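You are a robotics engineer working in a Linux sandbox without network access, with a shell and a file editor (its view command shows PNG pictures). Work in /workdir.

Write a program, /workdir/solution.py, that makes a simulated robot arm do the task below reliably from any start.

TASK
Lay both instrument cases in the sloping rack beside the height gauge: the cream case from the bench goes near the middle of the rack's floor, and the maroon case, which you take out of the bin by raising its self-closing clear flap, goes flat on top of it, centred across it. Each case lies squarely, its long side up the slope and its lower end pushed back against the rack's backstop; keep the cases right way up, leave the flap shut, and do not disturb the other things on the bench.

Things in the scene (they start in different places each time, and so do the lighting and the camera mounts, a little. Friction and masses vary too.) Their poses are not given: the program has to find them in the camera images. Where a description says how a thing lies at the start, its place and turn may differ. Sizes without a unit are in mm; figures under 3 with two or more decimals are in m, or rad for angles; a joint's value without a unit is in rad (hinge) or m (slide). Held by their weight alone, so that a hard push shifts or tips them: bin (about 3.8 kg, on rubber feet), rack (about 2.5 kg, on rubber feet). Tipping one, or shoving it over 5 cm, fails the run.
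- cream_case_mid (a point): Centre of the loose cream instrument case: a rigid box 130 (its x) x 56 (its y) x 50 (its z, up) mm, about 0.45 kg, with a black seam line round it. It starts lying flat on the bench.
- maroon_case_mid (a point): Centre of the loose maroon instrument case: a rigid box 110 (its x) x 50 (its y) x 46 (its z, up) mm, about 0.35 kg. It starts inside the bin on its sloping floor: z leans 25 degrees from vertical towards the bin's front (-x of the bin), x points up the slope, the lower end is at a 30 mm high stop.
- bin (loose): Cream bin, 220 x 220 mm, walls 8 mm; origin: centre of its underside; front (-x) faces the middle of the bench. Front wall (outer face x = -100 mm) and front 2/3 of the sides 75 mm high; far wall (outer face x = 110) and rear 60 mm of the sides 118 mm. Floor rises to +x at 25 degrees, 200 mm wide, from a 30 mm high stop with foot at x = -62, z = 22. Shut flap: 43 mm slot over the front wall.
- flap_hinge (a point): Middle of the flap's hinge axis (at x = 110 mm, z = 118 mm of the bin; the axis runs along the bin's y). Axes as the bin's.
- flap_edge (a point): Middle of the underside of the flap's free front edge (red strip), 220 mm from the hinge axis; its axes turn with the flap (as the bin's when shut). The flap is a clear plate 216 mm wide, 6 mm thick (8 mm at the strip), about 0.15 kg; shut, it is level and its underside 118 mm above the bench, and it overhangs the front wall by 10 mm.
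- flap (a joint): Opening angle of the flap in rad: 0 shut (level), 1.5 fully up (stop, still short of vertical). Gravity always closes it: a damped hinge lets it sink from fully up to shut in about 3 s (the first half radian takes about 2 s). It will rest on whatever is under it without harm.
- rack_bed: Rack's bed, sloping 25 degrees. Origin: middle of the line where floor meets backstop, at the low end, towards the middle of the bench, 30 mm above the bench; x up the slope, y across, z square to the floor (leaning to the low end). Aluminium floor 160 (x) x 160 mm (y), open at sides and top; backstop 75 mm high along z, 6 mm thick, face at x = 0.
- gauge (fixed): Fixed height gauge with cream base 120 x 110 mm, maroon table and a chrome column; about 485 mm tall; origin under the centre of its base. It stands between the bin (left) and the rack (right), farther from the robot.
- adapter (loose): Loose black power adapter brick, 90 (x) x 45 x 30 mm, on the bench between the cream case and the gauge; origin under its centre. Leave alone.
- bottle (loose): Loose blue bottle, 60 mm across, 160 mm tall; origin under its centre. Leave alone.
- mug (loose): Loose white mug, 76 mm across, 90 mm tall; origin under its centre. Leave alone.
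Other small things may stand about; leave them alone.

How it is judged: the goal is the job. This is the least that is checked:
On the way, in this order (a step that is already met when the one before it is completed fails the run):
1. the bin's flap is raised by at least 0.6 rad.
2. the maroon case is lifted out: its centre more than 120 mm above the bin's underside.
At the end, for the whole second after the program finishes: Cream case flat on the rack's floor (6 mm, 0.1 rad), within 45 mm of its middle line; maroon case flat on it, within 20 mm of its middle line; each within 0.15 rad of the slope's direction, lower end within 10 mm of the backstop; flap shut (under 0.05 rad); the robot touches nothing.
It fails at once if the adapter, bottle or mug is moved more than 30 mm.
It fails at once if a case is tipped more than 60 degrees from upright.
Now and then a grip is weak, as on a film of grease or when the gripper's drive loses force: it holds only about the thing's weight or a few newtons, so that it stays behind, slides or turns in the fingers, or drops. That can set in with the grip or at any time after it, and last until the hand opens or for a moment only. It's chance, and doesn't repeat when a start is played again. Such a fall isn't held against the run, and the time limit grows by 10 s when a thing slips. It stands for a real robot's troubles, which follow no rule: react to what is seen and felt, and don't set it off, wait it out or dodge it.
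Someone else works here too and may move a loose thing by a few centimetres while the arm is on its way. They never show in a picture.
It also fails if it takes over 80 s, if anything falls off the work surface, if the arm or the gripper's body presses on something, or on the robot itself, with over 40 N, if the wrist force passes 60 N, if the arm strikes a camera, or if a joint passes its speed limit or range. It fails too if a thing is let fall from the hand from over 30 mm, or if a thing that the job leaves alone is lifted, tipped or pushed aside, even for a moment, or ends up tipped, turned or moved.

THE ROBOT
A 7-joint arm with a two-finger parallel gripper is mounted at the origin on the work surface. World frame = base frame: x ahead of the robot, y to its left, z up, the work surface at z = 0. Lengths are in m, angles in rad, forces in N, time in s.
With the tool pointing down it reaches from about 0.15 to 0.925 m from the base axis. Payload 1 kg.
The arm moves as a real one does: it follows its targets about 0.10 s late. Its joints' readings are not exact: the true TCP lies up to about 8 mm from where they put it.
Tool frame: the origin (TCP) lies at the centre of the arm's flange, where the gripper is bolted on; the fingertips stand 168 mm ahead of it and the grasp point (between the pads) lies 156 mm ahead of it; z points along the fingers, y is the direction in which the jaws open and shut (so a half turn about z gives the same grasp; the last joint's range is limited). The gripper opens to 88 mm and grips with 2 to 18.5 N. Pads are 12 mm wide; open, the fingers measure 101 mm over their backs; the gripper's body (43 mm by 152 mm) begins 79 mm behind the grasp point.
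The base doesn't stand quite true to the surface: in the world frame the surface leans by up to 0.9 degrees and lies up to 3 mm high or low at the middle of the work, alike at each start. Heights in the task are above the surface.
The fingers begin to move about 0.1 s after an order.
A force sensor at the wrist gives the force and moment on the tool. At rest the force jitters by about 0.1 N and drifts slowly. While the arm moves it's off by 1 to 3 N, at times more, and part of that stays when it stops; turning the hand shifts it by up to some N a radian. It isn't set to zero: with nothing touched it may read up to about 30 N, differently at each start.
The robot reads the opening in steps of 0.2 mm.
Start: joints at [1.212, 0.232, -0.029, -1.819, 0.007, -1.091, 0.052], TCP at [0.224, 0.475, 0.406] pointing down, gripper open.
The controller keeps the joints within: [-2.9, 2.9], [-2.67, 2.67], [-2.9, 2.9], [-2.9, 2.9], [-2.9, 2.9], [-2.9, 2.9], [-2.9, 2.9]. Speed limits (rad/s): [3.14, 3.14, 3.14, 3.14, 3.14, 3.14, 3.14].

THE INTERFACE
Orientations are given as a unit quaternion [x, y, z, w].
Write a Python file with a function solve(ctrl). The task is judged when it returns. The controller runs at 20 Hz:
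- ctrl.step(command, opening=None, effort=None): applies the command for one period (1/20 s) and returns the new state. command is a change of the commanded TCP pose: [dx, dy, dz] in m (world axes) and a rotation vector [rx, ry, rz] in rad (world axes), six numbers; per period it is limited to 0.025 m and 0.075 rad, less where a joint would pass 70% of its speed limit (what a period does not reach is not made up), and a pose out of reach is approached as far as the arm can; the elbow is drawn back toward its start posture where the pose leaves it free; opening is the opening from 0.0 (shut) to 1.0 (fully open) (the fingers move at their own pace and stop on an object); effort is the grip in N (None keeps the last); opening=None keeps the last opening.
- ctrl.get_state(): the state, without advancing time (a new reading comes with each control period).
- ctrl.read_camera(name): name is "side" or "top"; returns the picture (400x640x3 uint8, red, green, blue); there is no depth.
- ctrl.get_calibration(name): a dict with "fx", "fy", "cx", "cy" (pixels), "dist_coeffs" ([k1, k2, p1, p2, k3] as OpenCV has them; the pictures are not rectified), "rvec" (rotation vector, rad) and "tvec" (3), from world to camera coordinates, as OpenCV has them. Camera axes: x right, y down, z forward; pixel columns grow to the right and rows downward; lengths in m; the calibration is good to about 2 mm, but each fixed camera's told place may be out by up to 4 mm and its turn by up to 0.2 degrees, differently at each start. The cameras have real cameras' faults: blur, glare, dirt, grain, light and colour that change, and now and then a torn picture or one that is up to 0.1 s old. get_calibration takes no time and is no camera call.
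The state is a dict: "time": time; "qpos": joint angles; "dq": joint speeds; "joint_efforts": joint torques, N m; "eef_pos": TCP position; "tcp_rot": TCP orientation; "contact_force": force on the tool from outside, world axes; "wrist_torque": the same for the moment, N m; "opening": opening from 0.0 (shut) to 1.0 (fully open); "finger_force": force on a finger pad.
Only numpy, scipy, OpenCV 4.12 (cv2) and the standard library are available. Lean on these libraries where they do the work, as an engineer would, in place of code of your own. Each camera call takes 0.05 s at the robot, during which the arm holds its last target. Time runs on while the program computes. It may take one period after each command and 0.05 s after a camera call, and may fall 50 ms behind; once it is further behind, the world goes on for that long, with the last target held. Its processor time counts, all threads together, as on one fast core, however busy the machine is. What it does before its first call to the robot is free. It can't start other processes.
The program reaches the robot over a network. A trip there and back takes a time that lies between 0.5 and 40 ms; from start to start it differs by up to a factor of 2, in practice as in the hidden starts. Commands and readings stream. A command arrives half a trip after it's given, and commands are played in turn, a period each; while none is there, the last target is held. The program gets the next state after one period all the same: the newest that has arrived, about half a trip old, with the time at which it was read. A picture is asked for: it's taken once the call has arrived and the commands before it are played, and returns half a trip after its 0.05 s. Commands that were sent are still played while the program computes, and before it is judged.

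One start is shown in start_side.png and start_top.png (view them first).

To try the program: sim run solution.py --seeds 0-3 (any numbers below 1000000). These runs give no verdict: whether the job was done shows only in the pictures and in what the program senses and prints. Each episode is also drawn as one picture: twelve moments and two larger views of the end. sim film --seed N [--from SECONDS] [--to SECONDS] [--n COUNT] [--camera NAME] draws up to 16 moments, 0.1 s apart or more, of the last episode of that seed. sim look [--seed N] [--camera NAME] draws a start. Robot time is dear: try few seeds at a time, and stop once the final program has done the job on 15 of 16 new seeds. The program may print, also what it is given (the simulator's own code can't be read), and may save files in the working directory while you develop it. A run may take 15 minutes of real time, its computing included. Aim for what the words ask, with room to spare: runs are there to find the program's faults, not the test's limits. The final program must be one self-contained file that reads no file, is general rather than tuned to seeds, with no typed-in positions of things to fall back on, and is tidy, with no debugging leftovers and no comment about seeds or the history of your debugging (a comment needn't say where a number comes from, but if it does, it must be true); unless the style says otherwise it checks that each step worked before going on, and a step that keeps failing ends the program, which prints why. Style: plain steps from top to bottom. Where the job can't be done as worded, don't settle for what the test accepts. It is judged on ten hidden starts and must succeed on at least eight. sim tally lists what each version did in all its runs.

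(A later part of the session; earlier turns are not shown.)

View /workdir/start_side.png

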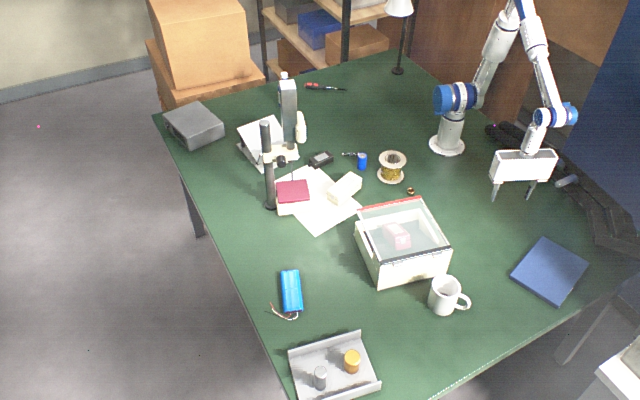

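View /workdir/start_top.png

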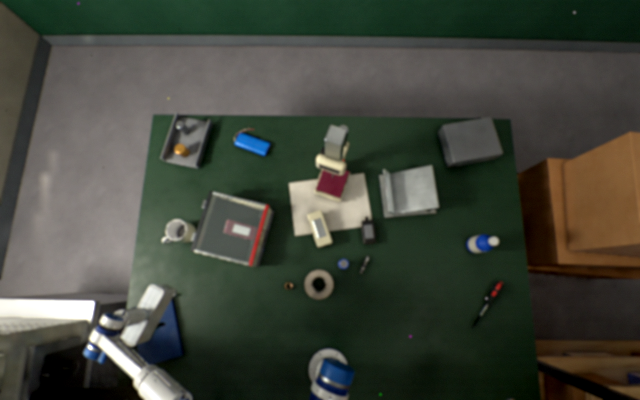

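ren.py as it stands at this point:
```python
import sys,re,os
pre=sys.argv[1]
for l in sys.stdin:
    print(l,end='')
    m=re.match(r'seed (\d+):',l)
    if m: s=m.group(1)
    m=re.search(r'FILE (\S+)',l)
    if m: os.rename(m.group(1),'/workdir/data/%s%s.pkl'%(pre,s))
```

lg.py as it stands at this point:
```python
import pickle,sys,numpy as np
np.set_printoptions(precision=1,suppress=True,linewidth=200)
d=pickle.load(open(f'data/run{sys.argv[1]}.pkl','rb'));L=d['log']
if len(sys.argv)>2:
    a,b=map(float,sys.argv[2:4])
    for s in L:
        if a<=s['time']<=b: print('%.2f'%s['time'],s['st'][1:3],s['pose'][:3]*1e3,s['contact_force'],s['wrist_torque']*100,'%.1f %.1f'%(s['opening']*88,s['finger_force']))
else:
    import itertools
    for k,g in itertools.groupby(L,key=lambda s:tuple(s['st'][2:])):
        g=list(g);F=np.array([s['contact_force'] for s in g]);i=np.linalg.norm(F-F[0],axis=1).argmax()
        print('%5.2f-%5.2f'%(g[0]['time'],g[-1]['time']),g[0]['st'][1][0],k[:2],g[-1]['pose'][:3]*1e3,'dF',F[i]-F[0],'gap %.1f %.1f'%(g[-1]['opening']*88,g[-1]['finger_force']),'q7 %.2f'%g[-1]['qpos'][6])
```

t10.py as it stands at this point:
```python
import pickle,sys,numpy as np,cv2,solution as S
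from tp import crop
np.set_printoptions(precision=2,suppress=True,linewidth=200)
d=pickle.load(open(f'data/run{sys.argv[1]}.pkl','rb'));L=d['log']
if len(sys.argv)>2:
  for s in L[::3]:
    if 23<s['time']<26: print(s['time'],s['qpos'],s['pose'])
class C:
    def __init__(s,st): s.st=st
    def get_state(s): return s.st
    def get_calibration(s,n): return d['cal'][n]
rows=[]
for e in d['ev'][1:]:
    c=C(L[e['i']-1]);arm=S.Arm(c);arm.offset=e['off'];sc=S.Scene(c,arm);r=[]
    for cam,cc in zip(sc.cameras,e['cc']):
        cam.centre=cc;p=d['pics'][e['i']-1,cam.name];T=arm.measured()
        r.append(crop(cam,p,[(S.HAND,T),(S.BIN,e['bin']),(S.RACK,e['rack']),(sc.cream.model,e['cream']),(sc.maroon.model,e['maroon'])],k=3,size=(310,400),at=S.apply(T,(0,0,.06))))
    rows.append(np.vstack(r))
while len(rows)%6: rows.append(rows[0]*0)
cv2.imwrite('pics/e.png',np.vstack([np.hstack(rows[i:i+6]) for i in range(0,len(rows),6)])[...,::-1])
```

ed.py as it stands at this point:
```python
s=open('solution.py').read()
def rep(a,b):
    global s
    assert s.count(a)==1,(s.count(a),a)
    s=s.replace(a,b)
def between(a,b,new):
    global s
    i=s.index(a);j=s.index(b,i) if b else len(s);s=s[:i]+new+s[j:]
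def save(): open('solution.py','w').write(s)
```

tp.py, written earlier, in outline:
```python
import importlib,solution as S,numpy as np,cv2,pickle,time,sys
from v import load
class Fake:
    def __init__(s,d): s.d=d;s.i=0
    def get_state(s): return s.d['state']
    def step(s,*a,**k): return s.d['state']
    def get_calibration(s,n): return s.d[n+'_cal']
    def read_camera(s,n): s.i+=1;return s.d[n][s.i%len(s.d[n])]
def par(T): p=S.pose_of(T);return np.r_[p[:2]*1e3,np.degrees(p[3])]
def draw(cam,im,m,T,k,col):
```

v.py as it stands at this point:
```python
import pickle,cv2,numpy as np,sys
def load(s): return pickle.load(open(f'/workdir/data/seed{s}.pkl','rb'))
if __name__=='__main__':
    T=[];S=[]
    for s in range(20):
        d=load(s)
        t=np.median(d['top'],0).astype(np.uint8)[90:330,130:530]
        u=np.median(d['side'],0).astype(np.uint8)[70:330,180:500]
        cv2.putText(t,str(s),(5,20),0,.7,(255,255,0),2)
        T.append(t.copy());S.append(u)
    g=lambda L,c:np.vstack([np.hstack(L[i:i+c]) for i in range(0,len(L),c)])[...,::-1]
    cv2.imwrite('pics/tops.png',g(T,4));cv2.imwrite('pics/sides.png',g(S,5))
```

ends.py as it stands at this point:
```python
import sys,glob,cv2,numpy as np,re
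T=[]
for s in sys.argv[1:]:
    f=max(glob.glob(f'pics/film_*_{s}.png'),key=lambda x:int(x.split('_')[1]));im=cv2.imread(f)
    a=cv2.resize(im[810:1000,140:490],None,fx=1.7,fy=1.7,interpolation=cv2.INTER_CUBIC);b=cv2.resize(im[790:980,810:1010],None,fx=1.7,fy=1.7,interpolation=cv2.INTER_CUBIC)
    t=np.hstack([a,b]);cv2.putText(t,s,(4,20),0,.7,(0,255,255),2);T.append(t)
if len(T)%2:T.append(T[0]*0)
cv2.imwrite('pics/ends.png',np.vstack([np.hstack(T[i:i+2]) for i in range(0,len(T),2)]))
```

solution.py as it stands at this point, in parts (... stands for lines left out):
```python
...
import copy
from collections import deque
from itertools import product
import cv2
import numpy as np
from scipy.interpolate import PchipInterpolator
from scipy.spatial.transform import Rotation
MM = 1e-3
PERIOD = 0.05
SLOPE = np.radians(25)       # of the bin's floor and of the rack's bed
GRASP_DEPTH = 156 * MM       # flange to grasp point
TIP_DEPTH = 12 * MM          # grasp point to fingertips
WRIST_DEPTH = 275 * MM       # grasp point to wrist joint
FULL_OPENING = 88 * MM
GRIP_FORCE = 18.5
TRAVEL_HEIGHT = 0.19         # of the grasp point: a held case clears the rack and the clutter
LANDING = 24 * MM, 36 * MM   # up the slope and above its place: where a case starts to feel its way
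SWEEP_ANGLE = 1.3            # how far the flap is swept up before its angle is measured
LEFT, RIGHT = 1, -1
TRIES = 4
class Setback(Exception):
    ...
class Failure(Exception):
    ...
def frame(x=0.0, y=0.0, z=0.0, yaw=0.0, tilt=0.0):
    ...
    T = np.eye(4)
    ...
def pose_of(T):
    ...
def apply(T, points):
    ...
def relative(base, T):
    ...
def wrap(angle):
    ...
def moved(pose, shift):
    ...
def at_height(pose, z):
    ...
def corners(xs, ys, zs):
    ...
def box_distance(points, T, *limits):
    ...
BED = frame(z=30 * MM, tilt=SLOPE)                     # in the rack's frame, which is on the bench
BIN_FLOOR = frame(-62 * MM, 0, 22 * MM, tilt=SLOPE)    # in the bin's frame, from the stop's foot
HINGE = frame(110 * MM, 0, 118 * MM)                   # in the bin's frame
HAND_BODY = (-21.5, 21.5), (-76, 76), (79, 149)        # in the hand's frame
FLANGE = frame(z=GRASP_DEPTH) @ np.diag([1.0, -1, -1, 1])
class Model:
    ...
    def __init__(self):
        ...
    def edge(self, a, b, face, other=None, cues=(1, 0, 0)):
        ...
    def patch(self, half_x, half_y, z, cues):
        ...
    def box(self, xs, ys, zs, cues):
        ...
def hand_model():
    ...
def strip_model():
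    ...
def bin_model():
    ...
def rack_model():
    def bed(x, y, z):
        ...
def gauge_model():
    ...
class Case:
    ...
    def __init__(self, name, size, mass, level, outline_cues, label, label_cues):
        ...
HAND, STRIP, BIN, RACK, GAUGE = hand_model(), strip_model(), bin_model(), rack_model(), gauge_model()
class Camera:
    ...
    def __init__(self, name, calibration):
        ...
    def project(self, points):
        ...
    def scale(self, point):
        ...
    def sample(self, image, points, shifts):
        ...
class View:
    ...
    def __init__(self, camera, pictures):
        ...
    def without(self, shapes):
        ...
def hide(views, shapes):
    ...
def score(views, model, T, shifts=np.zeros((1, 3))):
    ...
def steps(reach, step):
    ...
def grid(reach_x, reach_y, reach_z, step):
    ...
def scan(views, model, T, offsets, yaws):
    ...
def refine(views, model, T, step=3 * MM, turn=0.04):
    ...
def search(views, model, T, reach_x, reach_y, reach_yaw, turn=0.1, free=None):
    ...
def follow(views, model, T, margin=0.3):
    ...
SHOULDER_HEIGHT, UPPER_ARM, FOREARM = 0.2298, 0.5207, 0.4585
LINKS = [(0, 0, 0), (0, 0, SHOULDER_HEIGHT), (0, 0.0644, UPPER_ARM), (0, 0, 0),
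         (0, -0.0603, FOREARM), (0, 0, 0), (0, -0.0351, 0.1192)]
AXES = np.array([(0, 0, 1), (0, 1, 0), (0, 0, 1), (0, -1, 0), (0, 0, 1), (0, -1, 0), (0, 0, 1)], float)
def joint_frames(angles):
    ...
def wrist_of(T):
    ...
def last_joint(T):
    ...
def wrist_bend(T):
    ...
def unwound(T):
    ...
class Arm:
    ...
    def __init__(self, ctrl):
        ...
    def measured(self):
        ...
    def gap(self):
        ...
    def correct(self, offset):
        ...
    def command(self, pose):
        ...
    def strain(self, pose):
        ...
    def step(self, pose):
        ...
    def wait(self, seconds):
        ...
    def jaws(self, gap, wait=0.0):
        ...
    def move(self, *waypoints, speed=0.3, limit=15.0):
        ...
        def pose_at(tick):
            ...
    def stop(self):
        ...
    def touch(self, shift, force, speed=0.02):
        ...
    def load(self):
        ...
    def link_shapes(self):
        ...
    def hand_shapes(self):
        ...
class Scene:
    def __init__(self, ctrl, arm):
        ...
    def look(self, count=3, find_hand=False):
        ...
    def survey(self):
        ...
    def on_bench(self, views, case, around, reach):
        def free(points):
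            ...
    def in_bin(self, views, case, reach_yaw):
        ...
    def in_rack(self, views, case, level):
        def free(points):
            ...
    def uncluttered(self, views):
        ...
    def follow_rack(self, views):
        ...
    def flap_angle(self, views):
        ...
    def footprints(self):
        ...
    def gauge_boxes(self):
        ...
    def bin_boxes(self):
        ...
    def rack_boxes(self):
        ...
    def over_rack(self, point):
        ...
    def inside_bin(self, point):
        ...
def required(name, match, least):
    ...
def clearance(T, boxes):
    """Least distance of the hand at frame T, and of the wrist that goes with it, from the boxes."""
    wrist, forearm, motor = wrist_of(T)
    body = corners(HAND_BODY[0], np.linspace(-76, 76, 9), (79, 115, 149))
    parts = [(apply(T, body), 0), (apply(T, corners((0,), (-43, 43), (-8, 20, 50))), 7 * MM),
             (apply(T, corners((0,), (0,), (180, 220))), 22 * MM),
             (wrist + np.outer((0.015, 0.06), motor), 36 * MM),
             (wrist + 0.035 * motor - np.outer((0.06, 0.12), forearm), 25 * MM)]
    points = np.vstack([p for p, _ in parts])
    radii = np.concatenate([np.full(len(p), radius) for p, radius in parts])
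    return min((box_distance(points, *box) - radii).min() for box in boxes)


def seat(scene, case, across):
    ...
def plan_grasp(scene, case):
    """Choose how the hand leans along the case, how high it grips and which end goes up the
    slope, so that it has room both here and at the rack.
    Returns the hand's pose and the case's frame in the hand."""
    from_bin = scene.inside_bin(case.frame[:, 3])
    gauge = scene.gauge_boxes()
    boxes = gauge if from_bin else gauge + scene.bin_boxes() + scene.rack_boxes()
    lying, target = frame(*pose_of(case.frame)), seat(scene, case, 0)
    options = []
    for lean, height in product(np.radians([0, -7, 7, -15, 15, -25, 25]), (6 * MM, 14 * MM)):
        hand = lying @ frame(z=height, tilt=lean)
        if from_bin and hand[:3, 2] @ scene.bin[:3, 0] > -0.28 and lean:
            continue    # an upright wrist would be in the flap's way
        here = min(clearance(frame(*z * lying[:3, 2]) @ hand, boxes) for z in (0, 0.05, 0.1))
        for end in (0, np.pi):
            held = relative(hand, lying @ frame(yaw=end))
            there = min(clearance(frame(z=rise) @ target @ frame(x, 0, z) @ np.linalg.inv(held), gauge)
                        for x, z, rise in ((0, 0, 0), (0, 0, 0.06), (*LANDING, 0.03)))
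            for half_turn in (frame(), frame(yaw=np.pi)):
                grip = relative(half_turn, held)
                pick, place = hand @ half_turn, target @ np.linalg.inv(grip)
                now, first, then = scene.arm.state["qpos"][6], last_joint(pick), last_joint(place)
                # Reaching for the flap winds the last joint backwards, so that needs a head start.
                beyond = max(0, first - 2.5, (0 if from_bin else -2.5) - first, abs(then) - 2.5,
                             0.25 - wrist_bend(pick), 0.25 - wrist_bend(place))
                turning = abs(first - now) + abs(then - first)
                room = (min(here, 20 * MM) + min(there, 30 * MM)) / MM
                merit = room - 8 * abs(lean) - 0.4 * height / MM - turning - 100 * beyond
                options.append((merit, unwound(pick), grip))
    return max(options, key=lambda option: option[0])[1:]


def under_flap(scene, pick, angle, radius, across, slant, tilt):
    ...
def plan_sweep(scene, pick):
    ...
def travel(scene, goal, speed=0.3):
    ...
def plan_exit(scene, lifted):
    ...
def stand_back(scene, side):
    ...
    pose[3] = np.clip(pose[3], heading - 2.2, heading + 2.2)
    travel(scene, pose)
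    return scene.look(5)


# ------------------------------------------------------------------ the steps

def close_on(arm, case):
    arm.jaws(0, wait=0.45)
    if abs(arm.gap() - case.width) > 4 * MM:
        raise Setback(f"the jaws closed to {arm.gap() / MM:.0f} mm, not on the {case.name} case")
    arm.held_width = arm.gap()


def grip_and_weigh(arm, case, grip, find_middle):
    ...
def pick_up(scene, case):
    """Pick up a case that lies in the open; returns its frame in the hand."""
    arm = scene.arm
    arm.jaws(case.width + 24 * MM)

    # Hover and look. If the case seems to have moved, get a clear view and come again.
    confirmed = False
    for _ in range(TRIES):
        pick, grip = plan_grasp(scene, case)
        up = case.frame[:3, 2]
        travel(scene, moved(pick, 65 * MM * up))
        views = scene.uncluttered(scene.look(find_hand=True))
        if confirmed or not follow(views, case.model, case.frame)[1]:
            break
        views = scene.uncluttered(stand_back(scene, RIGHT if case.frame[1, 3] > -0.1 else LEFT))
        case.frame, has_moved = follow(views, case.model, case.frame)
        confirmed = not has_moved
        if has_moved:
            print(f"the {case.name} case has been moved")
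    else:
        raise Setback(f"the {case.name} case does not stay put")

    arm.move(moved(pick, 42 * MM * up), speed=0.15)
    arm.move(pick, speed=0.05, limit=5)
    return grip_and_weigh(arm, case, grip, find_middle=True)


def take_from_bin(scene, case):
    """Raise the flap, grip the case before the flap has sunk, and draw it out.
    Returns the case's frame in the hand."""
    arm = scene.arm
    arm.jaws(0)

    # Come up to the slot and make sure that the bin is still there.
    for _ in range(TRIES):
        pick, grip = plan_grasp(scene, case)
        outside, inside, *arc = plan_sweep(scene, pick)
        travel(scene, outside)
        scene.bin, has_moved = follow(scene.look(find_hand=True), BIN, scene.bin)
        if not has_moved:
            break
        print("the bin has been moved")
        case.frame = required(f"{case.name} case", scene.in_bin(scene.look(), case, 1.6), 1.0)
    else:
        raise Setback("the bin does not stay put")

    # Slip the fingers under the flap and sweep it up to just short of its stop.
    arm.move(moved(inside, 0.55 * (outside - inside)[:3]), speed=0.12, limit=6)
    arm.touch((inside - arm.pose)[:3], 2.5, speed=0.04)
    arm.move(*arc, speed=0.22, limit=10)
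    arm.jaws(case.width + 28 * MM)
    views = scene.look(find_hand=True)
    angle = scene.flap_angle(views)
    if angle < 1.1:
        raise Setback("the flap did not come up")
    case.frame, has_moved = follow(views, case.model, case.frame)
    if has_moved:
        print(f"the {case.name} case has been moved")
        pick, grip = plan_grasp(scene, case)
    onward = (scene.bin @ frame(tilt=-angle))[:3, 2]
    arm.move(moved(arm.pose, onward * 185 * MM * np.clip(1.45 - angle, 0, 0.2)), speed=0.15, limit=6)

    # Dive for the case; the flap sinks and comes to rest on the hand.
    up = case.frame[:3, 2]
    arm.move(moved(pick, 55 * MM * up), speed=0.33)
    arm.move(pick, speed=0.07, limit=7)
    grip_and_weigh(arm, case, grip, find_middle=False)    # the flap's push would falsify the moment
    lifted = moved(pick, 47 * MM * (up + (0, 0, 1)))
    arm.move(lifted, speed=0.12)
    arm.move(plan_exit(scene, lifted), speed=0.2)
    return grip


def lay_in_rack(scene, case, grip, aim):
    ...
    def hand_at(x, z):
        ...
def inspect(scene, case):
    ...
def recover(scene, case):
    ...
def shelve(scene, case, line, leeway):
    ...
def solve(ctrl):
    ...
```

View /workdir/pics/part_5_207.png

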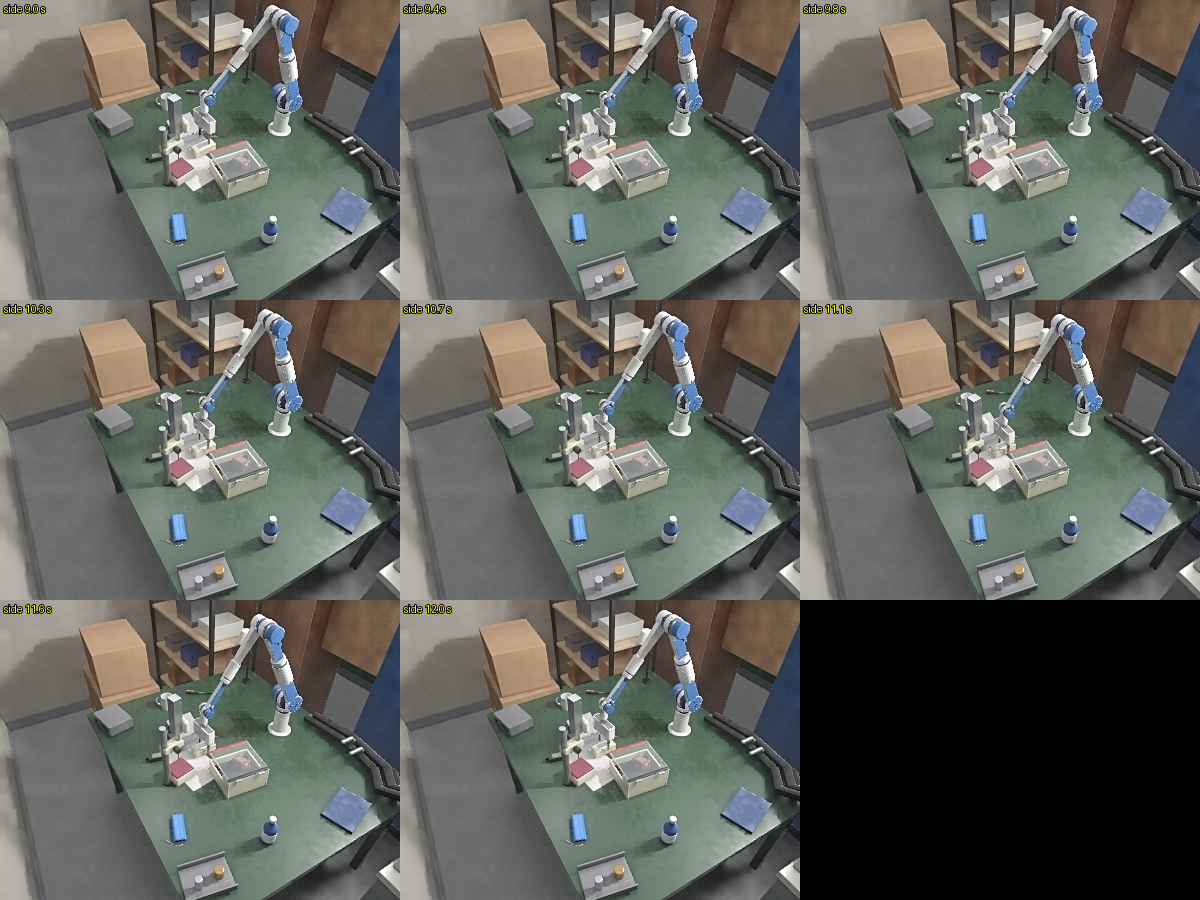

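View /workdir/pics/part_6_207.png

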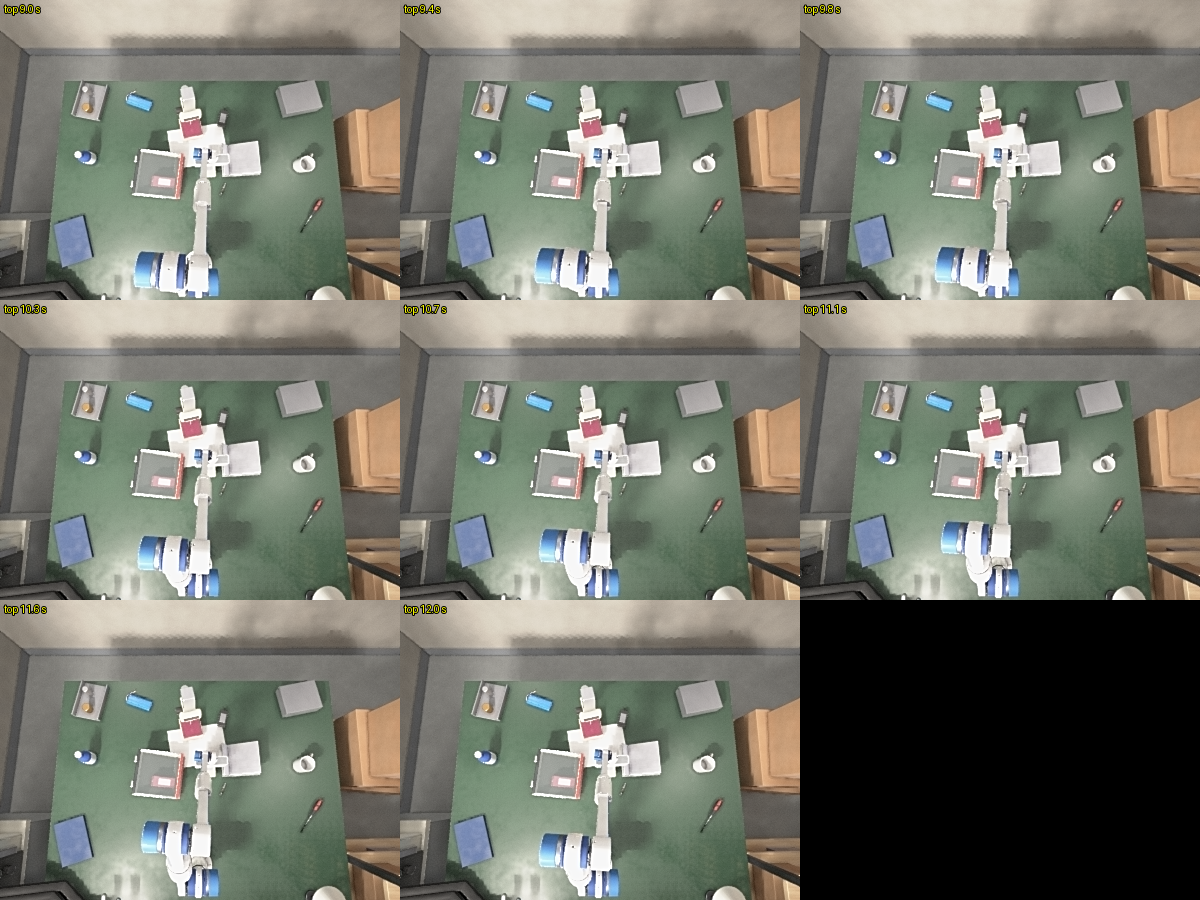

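```bash
cd /workdir && cat > x.py <<'E'
def HOOK(rec,k):
    if rec.last['time']>20.5: raise Failure('cut')
    return k
E
python3 mkdbg.py x.py; sim run dbg.py --seeds 207 | python3 ren.py run; python3 lg.py 207; python3 t10.py 207
```

View /workdir/pics/e.png

```text
seed 207: ran (21.82 s, 1.83 s of it while the program computed)
  peaks (forces smoothed over 0.04 s; joint_speed as a share of its limit): {'wrist_N': 17.94, 'joint_speed': 0.31}; upsets: ['cream_case was moved 16 mm at 3.3 s']
  printed:
    the cream case has been moved
    at 11 s the hand ran into something
    at 19 s the hand ran into something
    stopped: cut
    offsets [(0.9, [0, 0, 0]), (5.3, [0, 2, 3]), (7.5, [0, 0, 0]), (9.7, [0, 2, 3]), (14.6, [0, 0, 0]), (17.2, [0, 2, 4])]
    FILE /workdir/data/tmp_1611a51a.pkl
seed 207 drawn, picture: /workdir/pics/film_97_207.png
1 run
 0.05- 0.20 wait (('look', 542), ('look', 1027)) [224.4 474.6 249.6] dF [ 0.2  0.1 -0.1] gap 88.0 0.0 q7 0.05
 0.88- 0.88 wait (('look', 545), ('look', 1027)) [224.4 474.6 249.6] dF [0. 0. 0.] gap 88.0 0.0 q7 0.05
 2.12- 4.77 move (('travel', 749), ('pick_up', 821)) [479.3 -64.   96.4] dF [-1.6  0.7 -1.7] gap 80.0 0.0 q7 -0.26
 4.82- 4.97 wait (('look', 542), ('look', 1027)) [479.3 -64.   96. ] dF [ 0.2 -0.5  0.5] gap 80.0 0.0 q7 -0.25
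 5.33- 5.33 wait (('look', 545), ('look', 1027)) [479.3 -64.   96. ] dF [0. 0. 0.] gap 80.0 0.0 q7 -0.25
 5.38- 6.78 move (('travel', 749), ('stand_back', 770)) [ 330.6 -249.3  220. ] dF [ 0.6  1.9 -0.4] gap 80.0 0.0 q7 -0.63
 6.83- 6.97 wait (('look', 542), ('look', 1027)) [ 330. -250.  220.] dF [ 0.3 -0.1 -0.4] gap 80.0 0.0 q7 -0.64
 7.54- 7.54 wait (('look', 545), ('look', 1027)) [ 330. -250.  220.] dF [0. 0. 0.] gap 80.0 0.0 q7 -0.64
 7.66- 9.11 move (('travel', 749), ('pick_up', 821)) [491.3 -61.5  97. ] dF [ 1.2 -0.9  2. ] gap 80.0 0.0 q7 -0.13
 9.16- 9.31 wait (('look', 542), ('look', 1027)) [491.3 -61.5  96. ] dF [-0.5 -0.1  0.7] gap 80.0 0.0 q7 -0.14
 9.68- 9.68 wait (('look', 545), ('look', 1027)) [491.3 -61.5  96. ] dF [0. 0. 0.] gap 80.0 0.0 q7 -0.14
 9.72-10.18 move (('pick_up', 833), ('shelve', 970)) [491.3 -61.5  73.2] dF [-0.1 -0.6 -0.7] gap 80.0 0.0 q7 -0.14
10.22-11.32 move (('pick_up', 834), ('shelve', 970)) [491.3 -61.5  31.1] dF [-3.2  2.  13.2] gap 80.0 6.3 q7 -0.14
11.38-11.38 stop (('move', 486), ('pick_up', 834)) [491.3 -61.5  31. ] dF [0. 0. 0.] gap 80.0 6.5 q7 -0.14
11.43-11.68 wait (('jaws', 459), ('recover', 946)) [491.6 -61.7  32.3] dF [ 0.8 -0.2 -1.6] gap 80.0 5.3 q7 -0.14
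11.72-12.32 move (('recover', 947), ('shelve', 975)) [491.6 -61.7  82.1] dF [  2.7  -2.  -12.1] gap 80.0 0.0 q7 -0.13
12.38-13.82 move (('travel', 749), ('stand_back', 770)) [ 330.2 -249.2  219.9] dF [-1.6  0.3 -1.6] gap 80.0 0.0 q7 -0.63
13.88-14.03 wait (('look', 542), ('look', 1027)) [ 330. -250.  220.] dF [-0.9  0.3 -0.4] gap 80.0 0.0 q7 -0.64
14.59-14.59 wait (('look', 545), ('look', 1027)) [ 330. -250.  220.] dF [0. 0. 0.] gap 80.0 0.0 q7 -0.64
15.22-16.67 move (('travel', 749), ('pick_up', 821)) [491.6 -61.2  97. ] dF [ 0.2  1.9 -1.2] gap 80.0 0.0 q7 -0.10
16.72-16.87 wait (('look', 542), ('look', 1027)) [491.6 -61.2  96. ] dF [-0.2 -0.1  1. ] gap 80.0 0.0 q7 -0.10
17.23-17.23 wait (('look', 545), ('look', 1027)) [491.6 -61.2  96. ] dF [0. 0. 0.] gap 80.0 0.0 q7 -0.10
17.27-17.73 move (('pick_up', 833), ('shelve', 970)) [491.6 -61.2  73.3] dF [0.2 1.4 0. ] gap 80.0 0.0 q7 -0.11
17.77-18.82 move (('pick_up', 834), ('shelve', 970)) [491.6 -61.2  31.5] dF [-4.7  3.2 18.1] gap 80.0 8.8 q7 -0.12
18.88-18.88 stop (('move', 486), ('pick_up', 834)) [491.6 -61.2  31.1] dF [0. 0. 0.] gap 80.0 8.7 q7 -0.12
18.93-19.18 wait (('jaws', 459), ('recover', 946)) [491.6 -61.5  33.1] dF [ 1.5 -0.9 -3.7] gap 80.0 5.6 q7 -0.12
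19.23-19.82 move (('recover', 947), ('shelve', 975)) [491.6 -61.5  82.8] dF [  2.6  -2.2 -11.8] gap 80.0 0.0 q7 -0.12
19.88-20.52 move (('travel', 749), ('stand_back', 770)) [456.5 -66.6 190.8] dF [ 0.1  0.8 -2. ] gap 80.0 0.0 q7 -0.13
```

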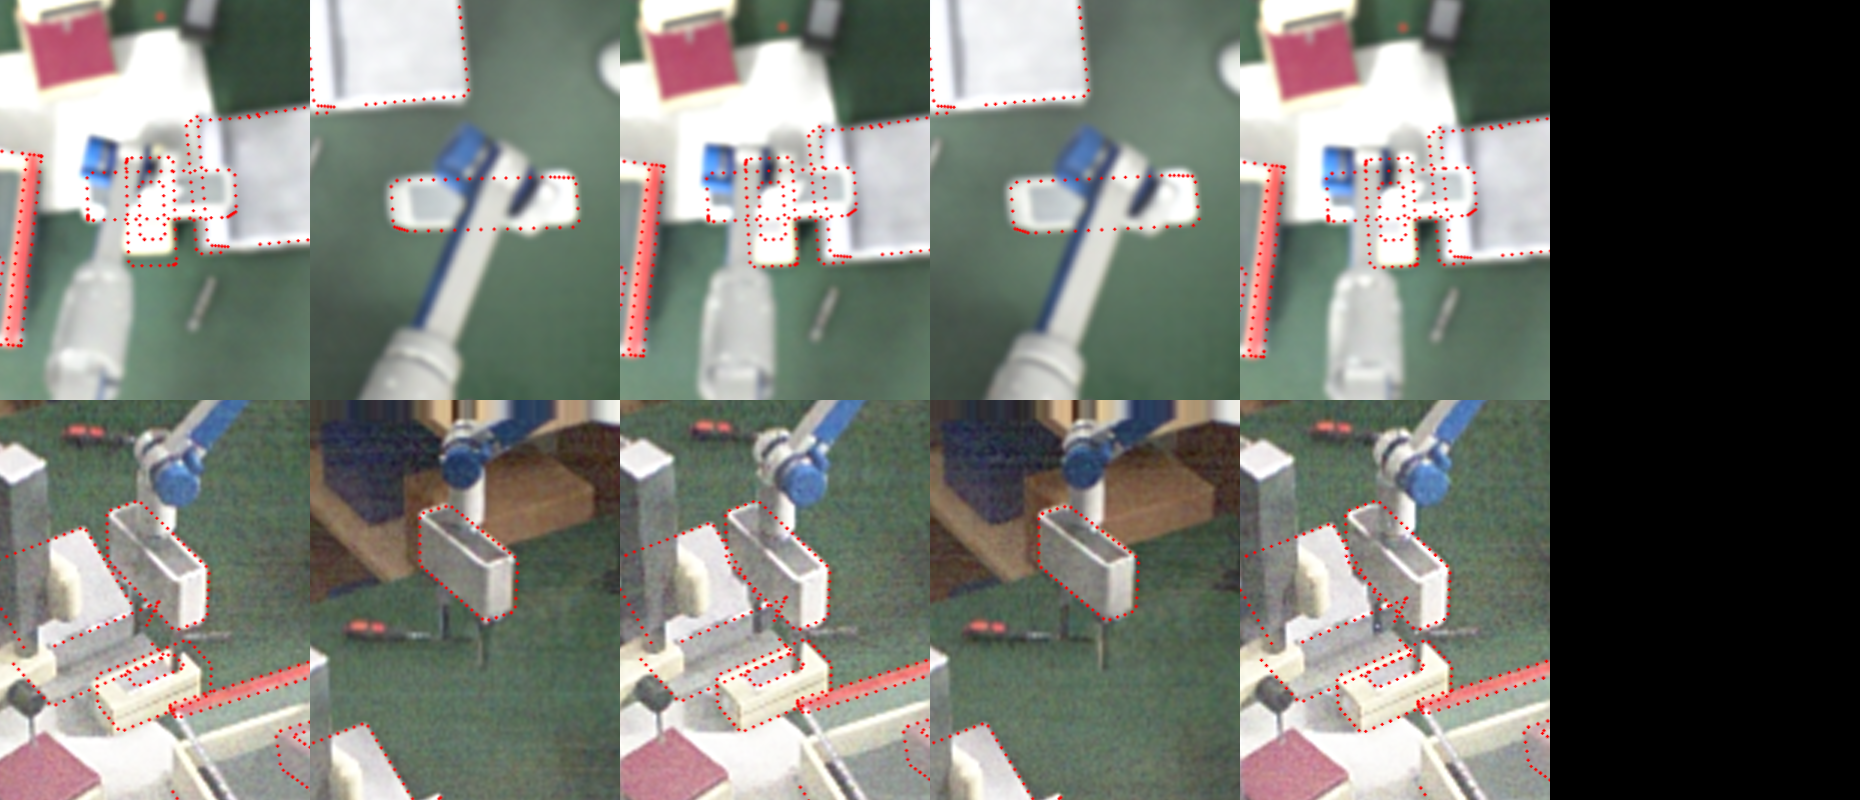

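```bash
cd /workdir && python3 lg.py 207 11.0 11.5;python3 lg.py 207 18.5 19.0; cat > t17.py <<'E'
import pickle,numpy as np,cv2,solution as S
from solution import *
np.set_printoptions(precision=1,suppress=True,linewidth=200)
d=pickle.load(open('data/run207.pkl','rb'));L=d['log'];e=d['ev'][-1]
for s in L:
    if 11.1<s['time']<11.4 or 18.6<s['time']<18.9:
        T=np.eye(4);T[:3,:3]=Rotation.from_quat(s['tcp_rot']).as_matrix();T[:3,3]=s['eef_pos']+s['off'];T=T@np.linalg.inv(FLANGE)
        P=apply(relative(T,e['rack']@BED),np.array([(-6,y,75) for y in np.arange(-80,81,1)])*MM)*1e3
        print(s['time'],P[np.abs(P[:,0]).argmin()],s['contact_force'],s['finger_force'])
# large picture of the hand with open fingers
import glob
tiles=[]
for f in ['run207','run120','run104','run107','run102','run9']:
    d=pickle.load(open(f'data/{f}.pkl','rb'));L=d['log']
    for e in d['ev'][1:]:
        s=L[e['i']-1]
        if s['opening']<.8: continue
        cam=Camera('side',d['cal']['side']);cam.centre=e['cc'][1]
        T=np.eye(4);T[:3,:3]=Rotation.from_quat(s['tcp_rot']).as_matrix();T[:3,3]=s['eef_pos']+s['off'];T=T@np.linalg.inv(FLANGE)
        v=cam.centre-T[:3,3];v/=np.linalg.norm(v)
        # rectify onto the hand's y-z plane
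        y,z=np.meshgrid(np.arange(-100,100,.5),np.arange(120,-30,-.5))
        uv=cam.project(apply(T,np.c_[0*y.ravel(),y.ravel(),z.ravel()]*MM)).reshape(*y.shape,2).astype(np.float32)
        p=cv2.remap(d['pics'][e['i']-1,'side'],*cam.maps,cv2.INTER_LINEAR)
        im=cv2.remap(p,uv[...,0],uv[...,1],cv2.INTER_CUBIC)
        for yy in (-60,-50,-40,40,50,60):
            for zz in (0,20,40,60,79): cv2.circle(im,(int((yy+100)*2),int((120-zz)*2)),1,(255,0,0),-1)
        cv2.putText(im,f'{f} {s["opening"]*88:.0f}',(2,14),0,.5,(255,255,0),1)
        tiles.append((abs(v@T[:3,0]),im))
tiles.sort(key=lambda t:-t[0]);T=[t[1] for t in tiles[:12]]
cv2.imwrite('pics/e.png',np.vstack([np.hstack(T[i:i+4]) for i in range(0,12,4)])[...,::-1])
E
OMP_NUM_THREADS=1 python3 t17.py
```

View /workdir/pics/e.png

```text
11.03 [('move', 484), ('pick_up', 834)] [491.3 -61.5  40.9] [-1.2 -3.7 -2.1] [-11.   -1.6   5.2] 80.0 0.0
11.07 [('move', 484), ('pick_up', 834)] [491.3 -61.5  38.4] [-1.2 -3.7 -2.2] [-10.3  -0.6   4.8] 80.0 0.0
11.12 [('move', 484), ('pick_up', 834)] [491.3 -61.5  36. ] [-0.9 -3.5 -1.7] [-10.2   0.5   5.9] 80.0 0.0
11.18 [('move', 484), ('pick_up', 834)] [491.3 -61.5  34. ] [-0.5 -4.  -1.6] [-10.   -0.5   5.7] 80.0 0.0
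11.22 [('move', 484), ('pick_up', 834)] [491.3 -61.5  32.4] [-0.6 -4.  -1.6] [-10.   -0.1   5.7] 80.0 0.0
11.28 [('move', 484), ('pick_up', 834)] [491.3 -61.5  31.5] [-2.6 -1.9  8.3] [-60.   17.4  -7.9] 80.0 4.8
11.32 [('move', 484), ('pick_up', 834)] [491.3 -61.5  31.1] [-4.  -1.4 11. ] [-76.5  33.2 -15.9] 80.0 6.3
11.38 [('stop', 491), ('move', 486)] [491.3 -61.5  31. ] [-4.8 -1.3 11.4] [-76.5  36.6 -20.3] 80.0 6.5
11.43 [('wait', 455), ('jaws', 459)] [491.6 -61.7  32.3] [-4.3 -1.4 10.2] [-70.2  35.1 -17.3] 80.0 5.9
11.47 [('wait', 455), ('jaws', 459)] [491.6 -61.7  32.3] [-3.8 -1.3  8.6] [-55.3  28.3 -13.6] 80.0 5.1
18.52 [('move', 484), ('pick_up', 834)] [491.6 -61.2  43.4] [-1.2 -3.5 -2. ] [-13.1  -1.2   5.9] 80.0 0.0
18.57 [('move', 484), ('pick_up', 834)] [491.6 -61.2  40.9] [-0.7 -3.8 -2.1] [-10.2  -0.3   5.6] 80.0 0.0
18.62 [('move', 484), ('pick_up', 834)] [491.6 -61.2  38.4] [-1.1 -3.6 -2.1] [-10.6   0.    4.4] 80.0 0.0
18.68 [('move', 484), ('pick_up', 834)] [491.6 -61.2  36. ] [-0.5 -3.6 -1.7] [-10.   -0.2   4.5] 80.0 0.0
18.73 [('move', 484), ('pick_up', 834)] [491.6 -61.2  34. ] [-0.5 -3.6 -2.3] [-11.4  -0.3   5.6] 80.0 0.0
18.77 [('move', 484), ('pick_up', 834)] [491.6 -61.2  32.4] [-2.9 -2.   9.5] [-76.2  18.8   0.5] 80.0 5.7
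18.82 [('move', 484), ('pick_up', 834)] [491.6 -61.2  31.5] [-5.6 -0.3 15.6] [-94.2  46.8 -26. ] 80.0 8.8
18.88 [('stop', 491), ('move', 486)] [491.6 -61.2  31.1] [-6.2 -0.1 15.6] [-93.7  54.5 -29.4] 80.0 8.7
18.93 [('wait', 455), ('jaws', 459)] [491.6 -61.5  33.1] [-5.5 -0.5 13.2] [-80.1  43.9 -22.8] 80.0 7.5
18.98 [('wait', 455), ('jaws', 459)] [491.6 -61.5  33.1] [-4.9 -0.9 11. ] [-69.9  40.9 -19.8] 80.0 6.4
11.125 [  0.5 -61.2  57.7] [-0.9 -3.5 -1.7] 0.0
11.175 [ -0.5 -61.2  60. ] [-0.5 -4.  -1.6] 0.0
11.225 [ -0.4 -61.3  61.9] [-0.6 -4.  -1.6] 0.0
11.275 [ -0.4 -61.1  63. ] [-2.6 -1.9  8.3] 4.814365474956048
11.325 [  0.5 -61.1  63.1] [-4.  -1.4 11. ] 6.2971894596523725
11.375 [  0.5 -61.1  63.1] [-4.8 -1.3 11.4] 6.513984391733629
18.625 [  0.4 -61.4  55.7] [-1.1 -3.6 -2.1] 0.0
18.675 [  0.4 -61.4  58.1] [-0.5 -3.6 -1.7] 0.0
18.725 [  0.4 -61.5  60.4] [-0.5 -3.6 -2.3] 0.0
18.775 [  0.4 -61.4  62.2] [-2.9 -2.   9.5] 5.696571166405491
18.825 [  0.4 -61.3  62.3] [-5.6 -0.3 15.6] 8.754028461321468
18.875 [  0.3 -61.3  62.3] [-6.2 -0.1 15.6] 8.683606742956727
```

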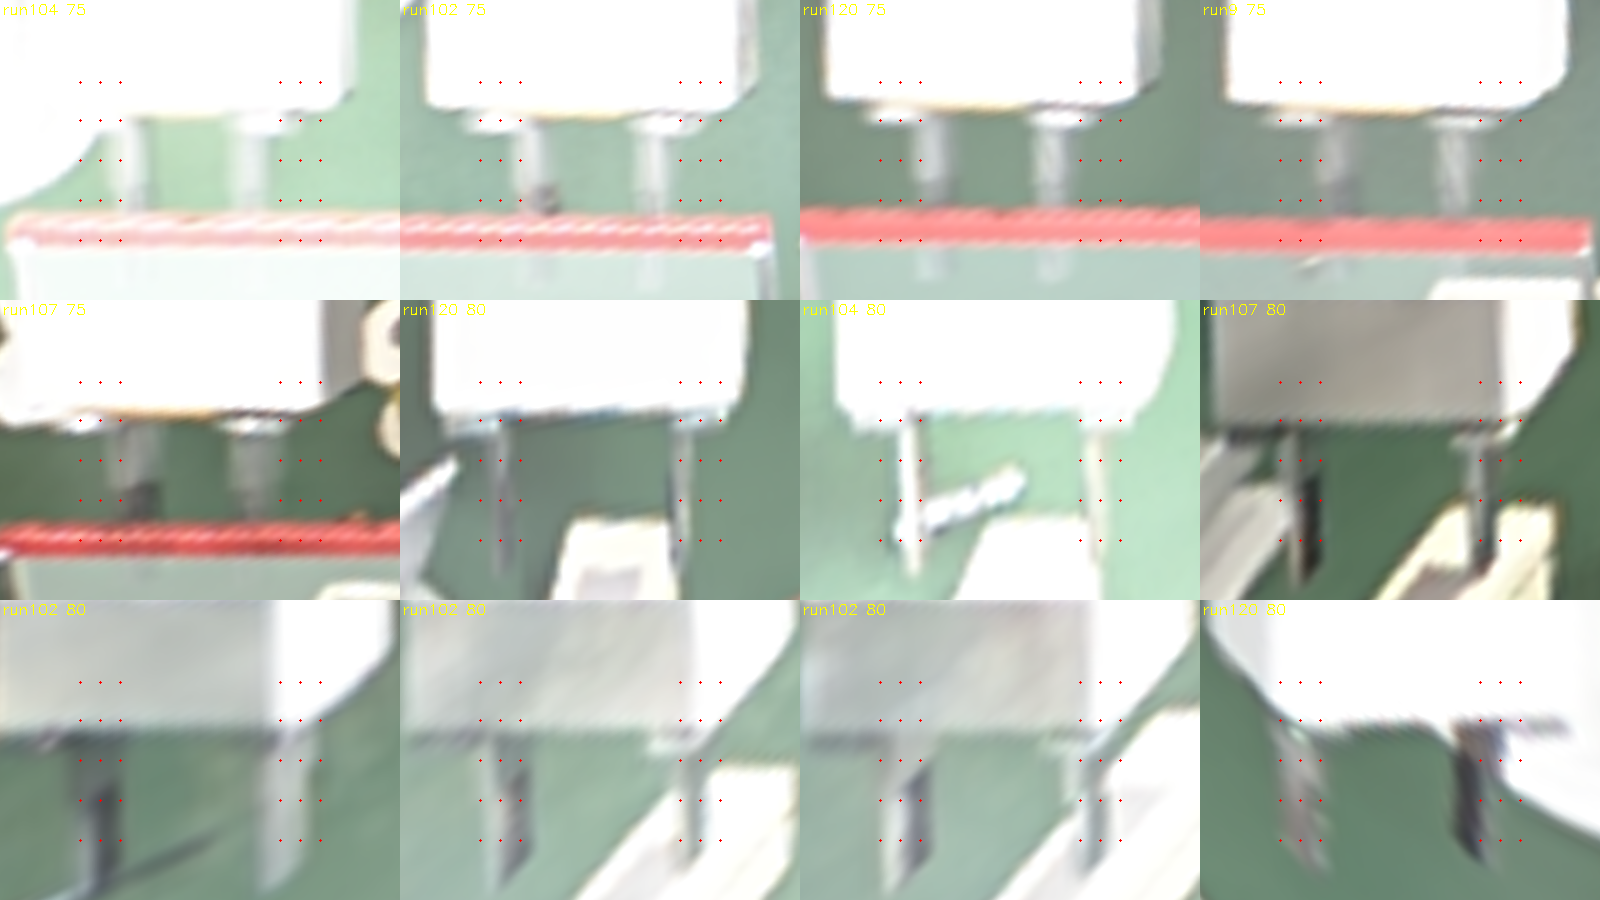

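```bash
cd /workdir && cp solution.py sol_v15.py && python3 - <<'E'
from ed import *
rep('''    parts = [(apply(T, body), 0), (apply(T, corners((0,), (-43, 43), (-8, 20, 50))), 7 * MM),
''','''    carriages = corners((-10, 10), (-68, -60, -52, 52, 60, 68), (62,))    # at the fingers' roots
    parts = [(apply(T, body), 0), (apply(T, carriages), 0),
             (apply(T, corners((0,), (-43, 43), (-8, 20, 50))), 7 * MM),
''')
rep('''def close_on(arm, case):''','''def reach_down(arm, case, pick, grip, speed, limit):
    """Lower the open jaws round the case; returns its frame in the hand. If something beside
    the case stops the hand early, that will do as long as the pads are low enough to grip."""
    try:
        arm.move(pick, speed=speed, limit=limit)
    except Setback:
        arm.move(moved(arm.pose, 3 * MM * case.frame[:3, 2]), limit=30)
        grip = relative(arm.sent, frame(*pick) @ grip)
        if np.linalg.inv(grip)[2, 3] > case.height / 2 + 2 * MM:
            raise
        print(f"something stops the hand, so it grips the {case.name} case higher up")
    return grip


def close_on(arm, case):''')
rep('''    arm.move(pick, speed=0.05, limit=5)
''','''    grip = reach_down(arm, case, pick, grip, speed=0.05, limit=5)
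''')
rep('''    arm.move(pick, speed=0.07, limit=7)
''','''    grip = reach_down(arm, case, pick, grip, speed=0.07, limit=7)
''')
rep('''    lifted = moved(pick, 47 * MM * (up + (0, 0, 1)))
''','''    lifted = moved(arm.pose, 32 * MM * up + (0, 0, 47 * MM))
''')
save()
E
cat > t18.py <<'E'
import pickle,numpy as np,solution as S,sol_v15 as O
from tp import Fake
from v import load
res=pickle.load(open('res2.pkl','rb'))
e=pickle.load(open('data/run207.pkl','rb'))['ev'][-1];res[207]=dict(b=e['bin'],r=e['rack'],c=e['cream'],m=e['maroon'],g=e['gauge'])
c=Fake(load(0))
for s,r in res.items():
    out=[]
    for M in (O,S):
        sc=M.Scene(c,M.Arm(c));sc.bin,sc.rack,sc.gauge,sc.cream.frame,sc.maroon.frame=[r[k] for k in 'brgcm']
        p,g=M.plan_grasp(sc,sc.cream);T=M.frame(*p)
        p2,g2=M.plan_grasp(sc,sc.maroon);sw=M.plan_sweep(sc,p2)
        out.append((round(p[2]*1e3),round(np.degrees(p[4])),[round(S.clearance(T,b)*1e3) for b in (sc.bin_boxes(),sc.rack_boxes(),sc.gauge_boxes())],np.round(sw[0],2).tolist()))
    if out[0]!=out[1] or min(out[1][2])<15: print(s,out[0][:3],out[1][:3],out[0][3]==out[1][3])
E
OMP_NUM_THREADS=1 python3 t18.py
```

```text
1 (39, 0, [87, 10, 129]) (31, -25, [74, 15, 46]) True
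11 (39, -25, [9, 127, 84]) (39, -25, [9, 127, 84]) True
21 (31, -15, [129, 8, 160]) (31, -25, [63, 27, 112]) True
22 (31, 7, [1, 127, 211]) (31, 7, [1, 127, 211]) True
23 (31, 0, [65, -1, 76]) (39, 0, [65, 3, 76]) True
207 (31, 0, [54, -1, 114]) (39, 0, [54, 3, 114]) True
```

```bash
cd /workdir && python3 mkdbg.py && sim run dbg.py --seeds 23 | python3 ren.py run; sed -i 's/(6 \* MM, 14 \* MM)):/(6 * MM,)):/' dbg.py; grep -n "6 \* MM,))" dbg.py; sim run dbg.py --seeds 207 | python3 ren.py run; python3 lg.py 207 | sed -n 10,40p | cut -c1-160; python3 ends.py 23 207
```

View /workdir/pics/ends.png

```text
seed 23: ran (52.77 s, 1.4 s of it while the program computed)
  peaks (forces smoothed over 0.04 s; joint_speed as a share of its limit): {'wrist_N': 13.03, 'joint_speed': 0.45}; upsets: ['cream_case was moved 27 mm at 3.3 s']
  printed:
    the cream case has been moved
    cream case: felt home, but too pale to see
    maroon case: -1 mm from the backstop, 4 mm from the middle line, turned 0.01 rad
    done
    offsets [(0.9, [0, 0, 0]), (5.2, [4, -2, 8]), (7.7, [0, 0, 0]), (10.3, [-1, 0, 1]), (16.8, [0, 0, 0]), (25.5, [0, 0, 0]), (30.7, [-2, -3, 5]), (34.9, [0, -1, 7]), (42.9, [0, 0, 0]), (50.9, [0, 0, 0]), (51.5, [0, 0, 0])]
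    FILE /workdir/data/tmp_2dfefc56.pkl
seed 23 drawn, picture: /workdir/pics/film_98_23.png
1 run
684:    for lean, height in product(np.radians([0, -7, 7, -15, 15, -25, 25]), (6 * MM,)):
seed 207: ran (51.98 s, 1.12 s of it while the program computed)
  peaks (forces smoothed over 0.04 s; joint_speed as a share of its limit): {'wrist_N': 13.63, 'joint_speed': 0.51}; upsets: ['cream_case was moved 16 mm at 3.1 s']
  printed:
    the cream case has been moved
    something stops the hand, so it grips the cream case higher up
    cream case: -8 mm from the backstop, 1 mm from the middle line, turned -0.02 rad
    maroon case: -0 mm from the backstop, 3 mm from the middle line, turned 0.01 rad
    done
    offsets [(0.9, [0, 0, 0]), (5.1, [-1, 2, 3]), (7.3, [0, 0, 0]), (9.3, [0, 2, 3]), (16.1, [0, 0, 0]), (24.7, [0, 0, 0]), (29.7, [1, 1, 3]), (33.8, [-1, 1, 6]), (41.6, [0, 0, 0]), (50.1, [0, 0, 0]), (50.7, [0, 0, 0])]
    FILE /workdir/data/tmp_d6d796a5.pkl
seed 207 drawn, picture: /workdir/pics/film_99_207.png
1 run
 8.83- 8.98 wait (('look', 542), ('look', 1040)) [491.3 -61.5  96. ] dF [ 0.  -0.1  1. ] gap 80.0 0.0 q7 -0.15
 9.35- 9.35 wait (('look', 545), ('look', 1040)) [491.3 -61.5  96. ] dF [0. 0. 0.] gap 80.0 0.0 q7 -0.15
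 9.40- 9.85 move (('pick_up', 849), ('shelve', 986)) [491.3 -61.5  73.2] dF [ 0.8  0.4 -1.5] gap 80.0 0.0 q7 -0.15
 9.90-11.00 move (('reach_down', 782), ('pick_up', 850)) [491.3 -61.5  31.1] dF [-3.4  2.  13.4] gap 80.0 6.4 q7 -0.15
11.05-11.05 stop (('move', 486), ('reach_down', 782)) [491.3 -61.5  31. ] dF [0. 0. 0.] gap 80.0 6.6 q7 -0.15
11.10-11.40 move (('reach_down', 784), ('pick_up', 850)) [491.6 -61.8  35.2] dF [  3.5  -2.3 -12. ] gap 80.0 0.0 q7 -0.15
11.45-11.60 load (('grip_and_weigh', 805), ('pick_up', 851)) [491.6 -61.8  35.3] dF [-0.1 -0.2  0. ] gap 80.0 0.0 q7 -0.15
11.65-12.05 wait (('jaws', 459), ('close_on', 793)) [491.6 -61.8  35.3] dF [ 0.1 -0.1 -1.1] gap 55.9 18.5 q7 -0.15
12.10-12.60 move (('grip_and_weigh', 807), ('pick_up', 851)) [491.6 -61.8  50.2] dF [ 0.   0.1 -5. ] gap 55.9 18.4 q7 -0.15
12.65-12.80 load (('grip_and_weigh', 808), ('pick_up', 851)) [491.6 -61.8  50.3] dF [-0.1  0.1  0.1] gap 55.9 18.4 q7 -0.15
12.85-15.50 move (('travel', 751), ('lay_in_rack', 909)) [ 519.1 -212.6  190. ] dF [ 1.9  1.1 -2.6] gap 55.9 18.4 q7 -1.39
15.55-15.70 wait (('look', 542), ('look', 1040)) [ 519.4 -212.6  190. ] dF [-0.8 -0.1  0.3] gap 55.9 18.4 q7 -1.40
16.06-16.06 wait (('look', 545), ('look', 1040)) [ 519.4 -212.6  190. ] dF [0. 0. 0.] gap 55.9 18.4 q7 -1.40
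16.11-16.86 move (('lay_in_rack', 914), ('shelve', 987)) [ 519.4 -212.6  134.6] dF [-0.8  0.1  0.8] gap 55.9 18.4 q7 -1.33
16.91-17.06 wait (('lay_in_rack', 918), ('shelve', 987)) [ 519.4 -212.6  134. ] dF [0.1 0.4 1.4] gap 55.9 18.4 q7 -1.33
17.11-18.81 touch (('lay_in_rack', 919), ('shelve', 987)) [ 520.5 -230.4   95.8] dF [-3.3  6.2 14.8] gap 55.9 18.4 q7 -1.34
18.86-18.86 stop (('touch', 502), ('lay_in_rack', 919)) [ 520.5 -230.9   94.7] dF [0. 0. 0.] gap 55.9 18.4 q7 -1.34
18.91-19.21 move (('lay_in_rack', 924), ('shelve', 987)) [ 520.7 -228.3  100.3] dF [  2.1  -3.5 -10.3] gap 55.9 18.4 q7 -1.35
19.26-19.36 wait (('lay_in_rack', 925), ('shelve', 987)) [ 520.7 -228.2  100.4] dF [ 0.3  0.  -0.3] gap 55.9 18.4 q7 -1.36
19.41-20.31 touch (('lay_in_rack', 926), ('shelve', 987)) [ 519.4 -208.    91. ] dF [ 0.8 -3.5  3.1] gap 55.9 18.5 q7 -1.33
20.36-20.36 stop (('touch', 502), ('lay_in_rack', 926)) [ 519.4 -206.9   90.5] dF [0. 0. 0.] gap 55.9 18.4 q7 -1.33
20.41-20.61 touch (('lay_in_rack', 927), ('shelve', 987)) [ 519.9 -213.1   89.1] dF [-1.6  3.7  7. ] gap 55.9 18.5 q7 -1.33
20.66-20.66 stop (('touch', 502), ('lay_in_rack', 927)) [ 519.9 -213.5   88.2] dF [0. 0. 0.] gap 55.9 18.4 q7 -1.34
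20.71-21.06 wait (('jaws', 459), ('lay_in_rack', 928)) [ 519.2 -212.9   89.9] dF [ 2.5 -1.2 -5.1] gap 79.7 0.0 q7 -1.34
21.11-21.76 move (('lay_in_rack', 930), ('shelve', 987)) [ 519.2 -212.9  149.6] dF [-0.2 -0.4  1.4] gap 80.0 0.0 q7 -1.42
21.81-23.96 move (('travel', 751), ('stand_back', 772)) [330.  249.  219.9] dF [-2.1  0.8  2. ] gap 80.0 0.0 q7 -0.91
24.01-24.16 wait (('look', 542), ('look', 1040)) [330. 250. 220.] dF [-0.7 -0.1 -0.5] gap 80.0 0.0 q7 -0.90
24.73-24.73 wait (('look', 545), ('look', 1040)) [330. 250. 220.] dF [0. 0. 0.] gap 80.0 0.0 q7 -0.90
24.91-29.16 move (('travel', 751), ('take_from_bin', 864)) [373.6  34.7  98.6] dF [-2.8 -2.  -1.2] gap 0.4 0.0 q7 0.32
29.21-29.36 wait (('look', 542), ('look', 1040)) [373.6  34.7  98.1] dF [-0.4 -0.6  0.8] gap 0.4 0.0 q7 0.32
29.72-29.72 wait (('look', 545), ('look', 1040)) [373.6  34.7  98.1] dF [0. 0. 0.] gap 0.4 0.0 q7 0.32
```

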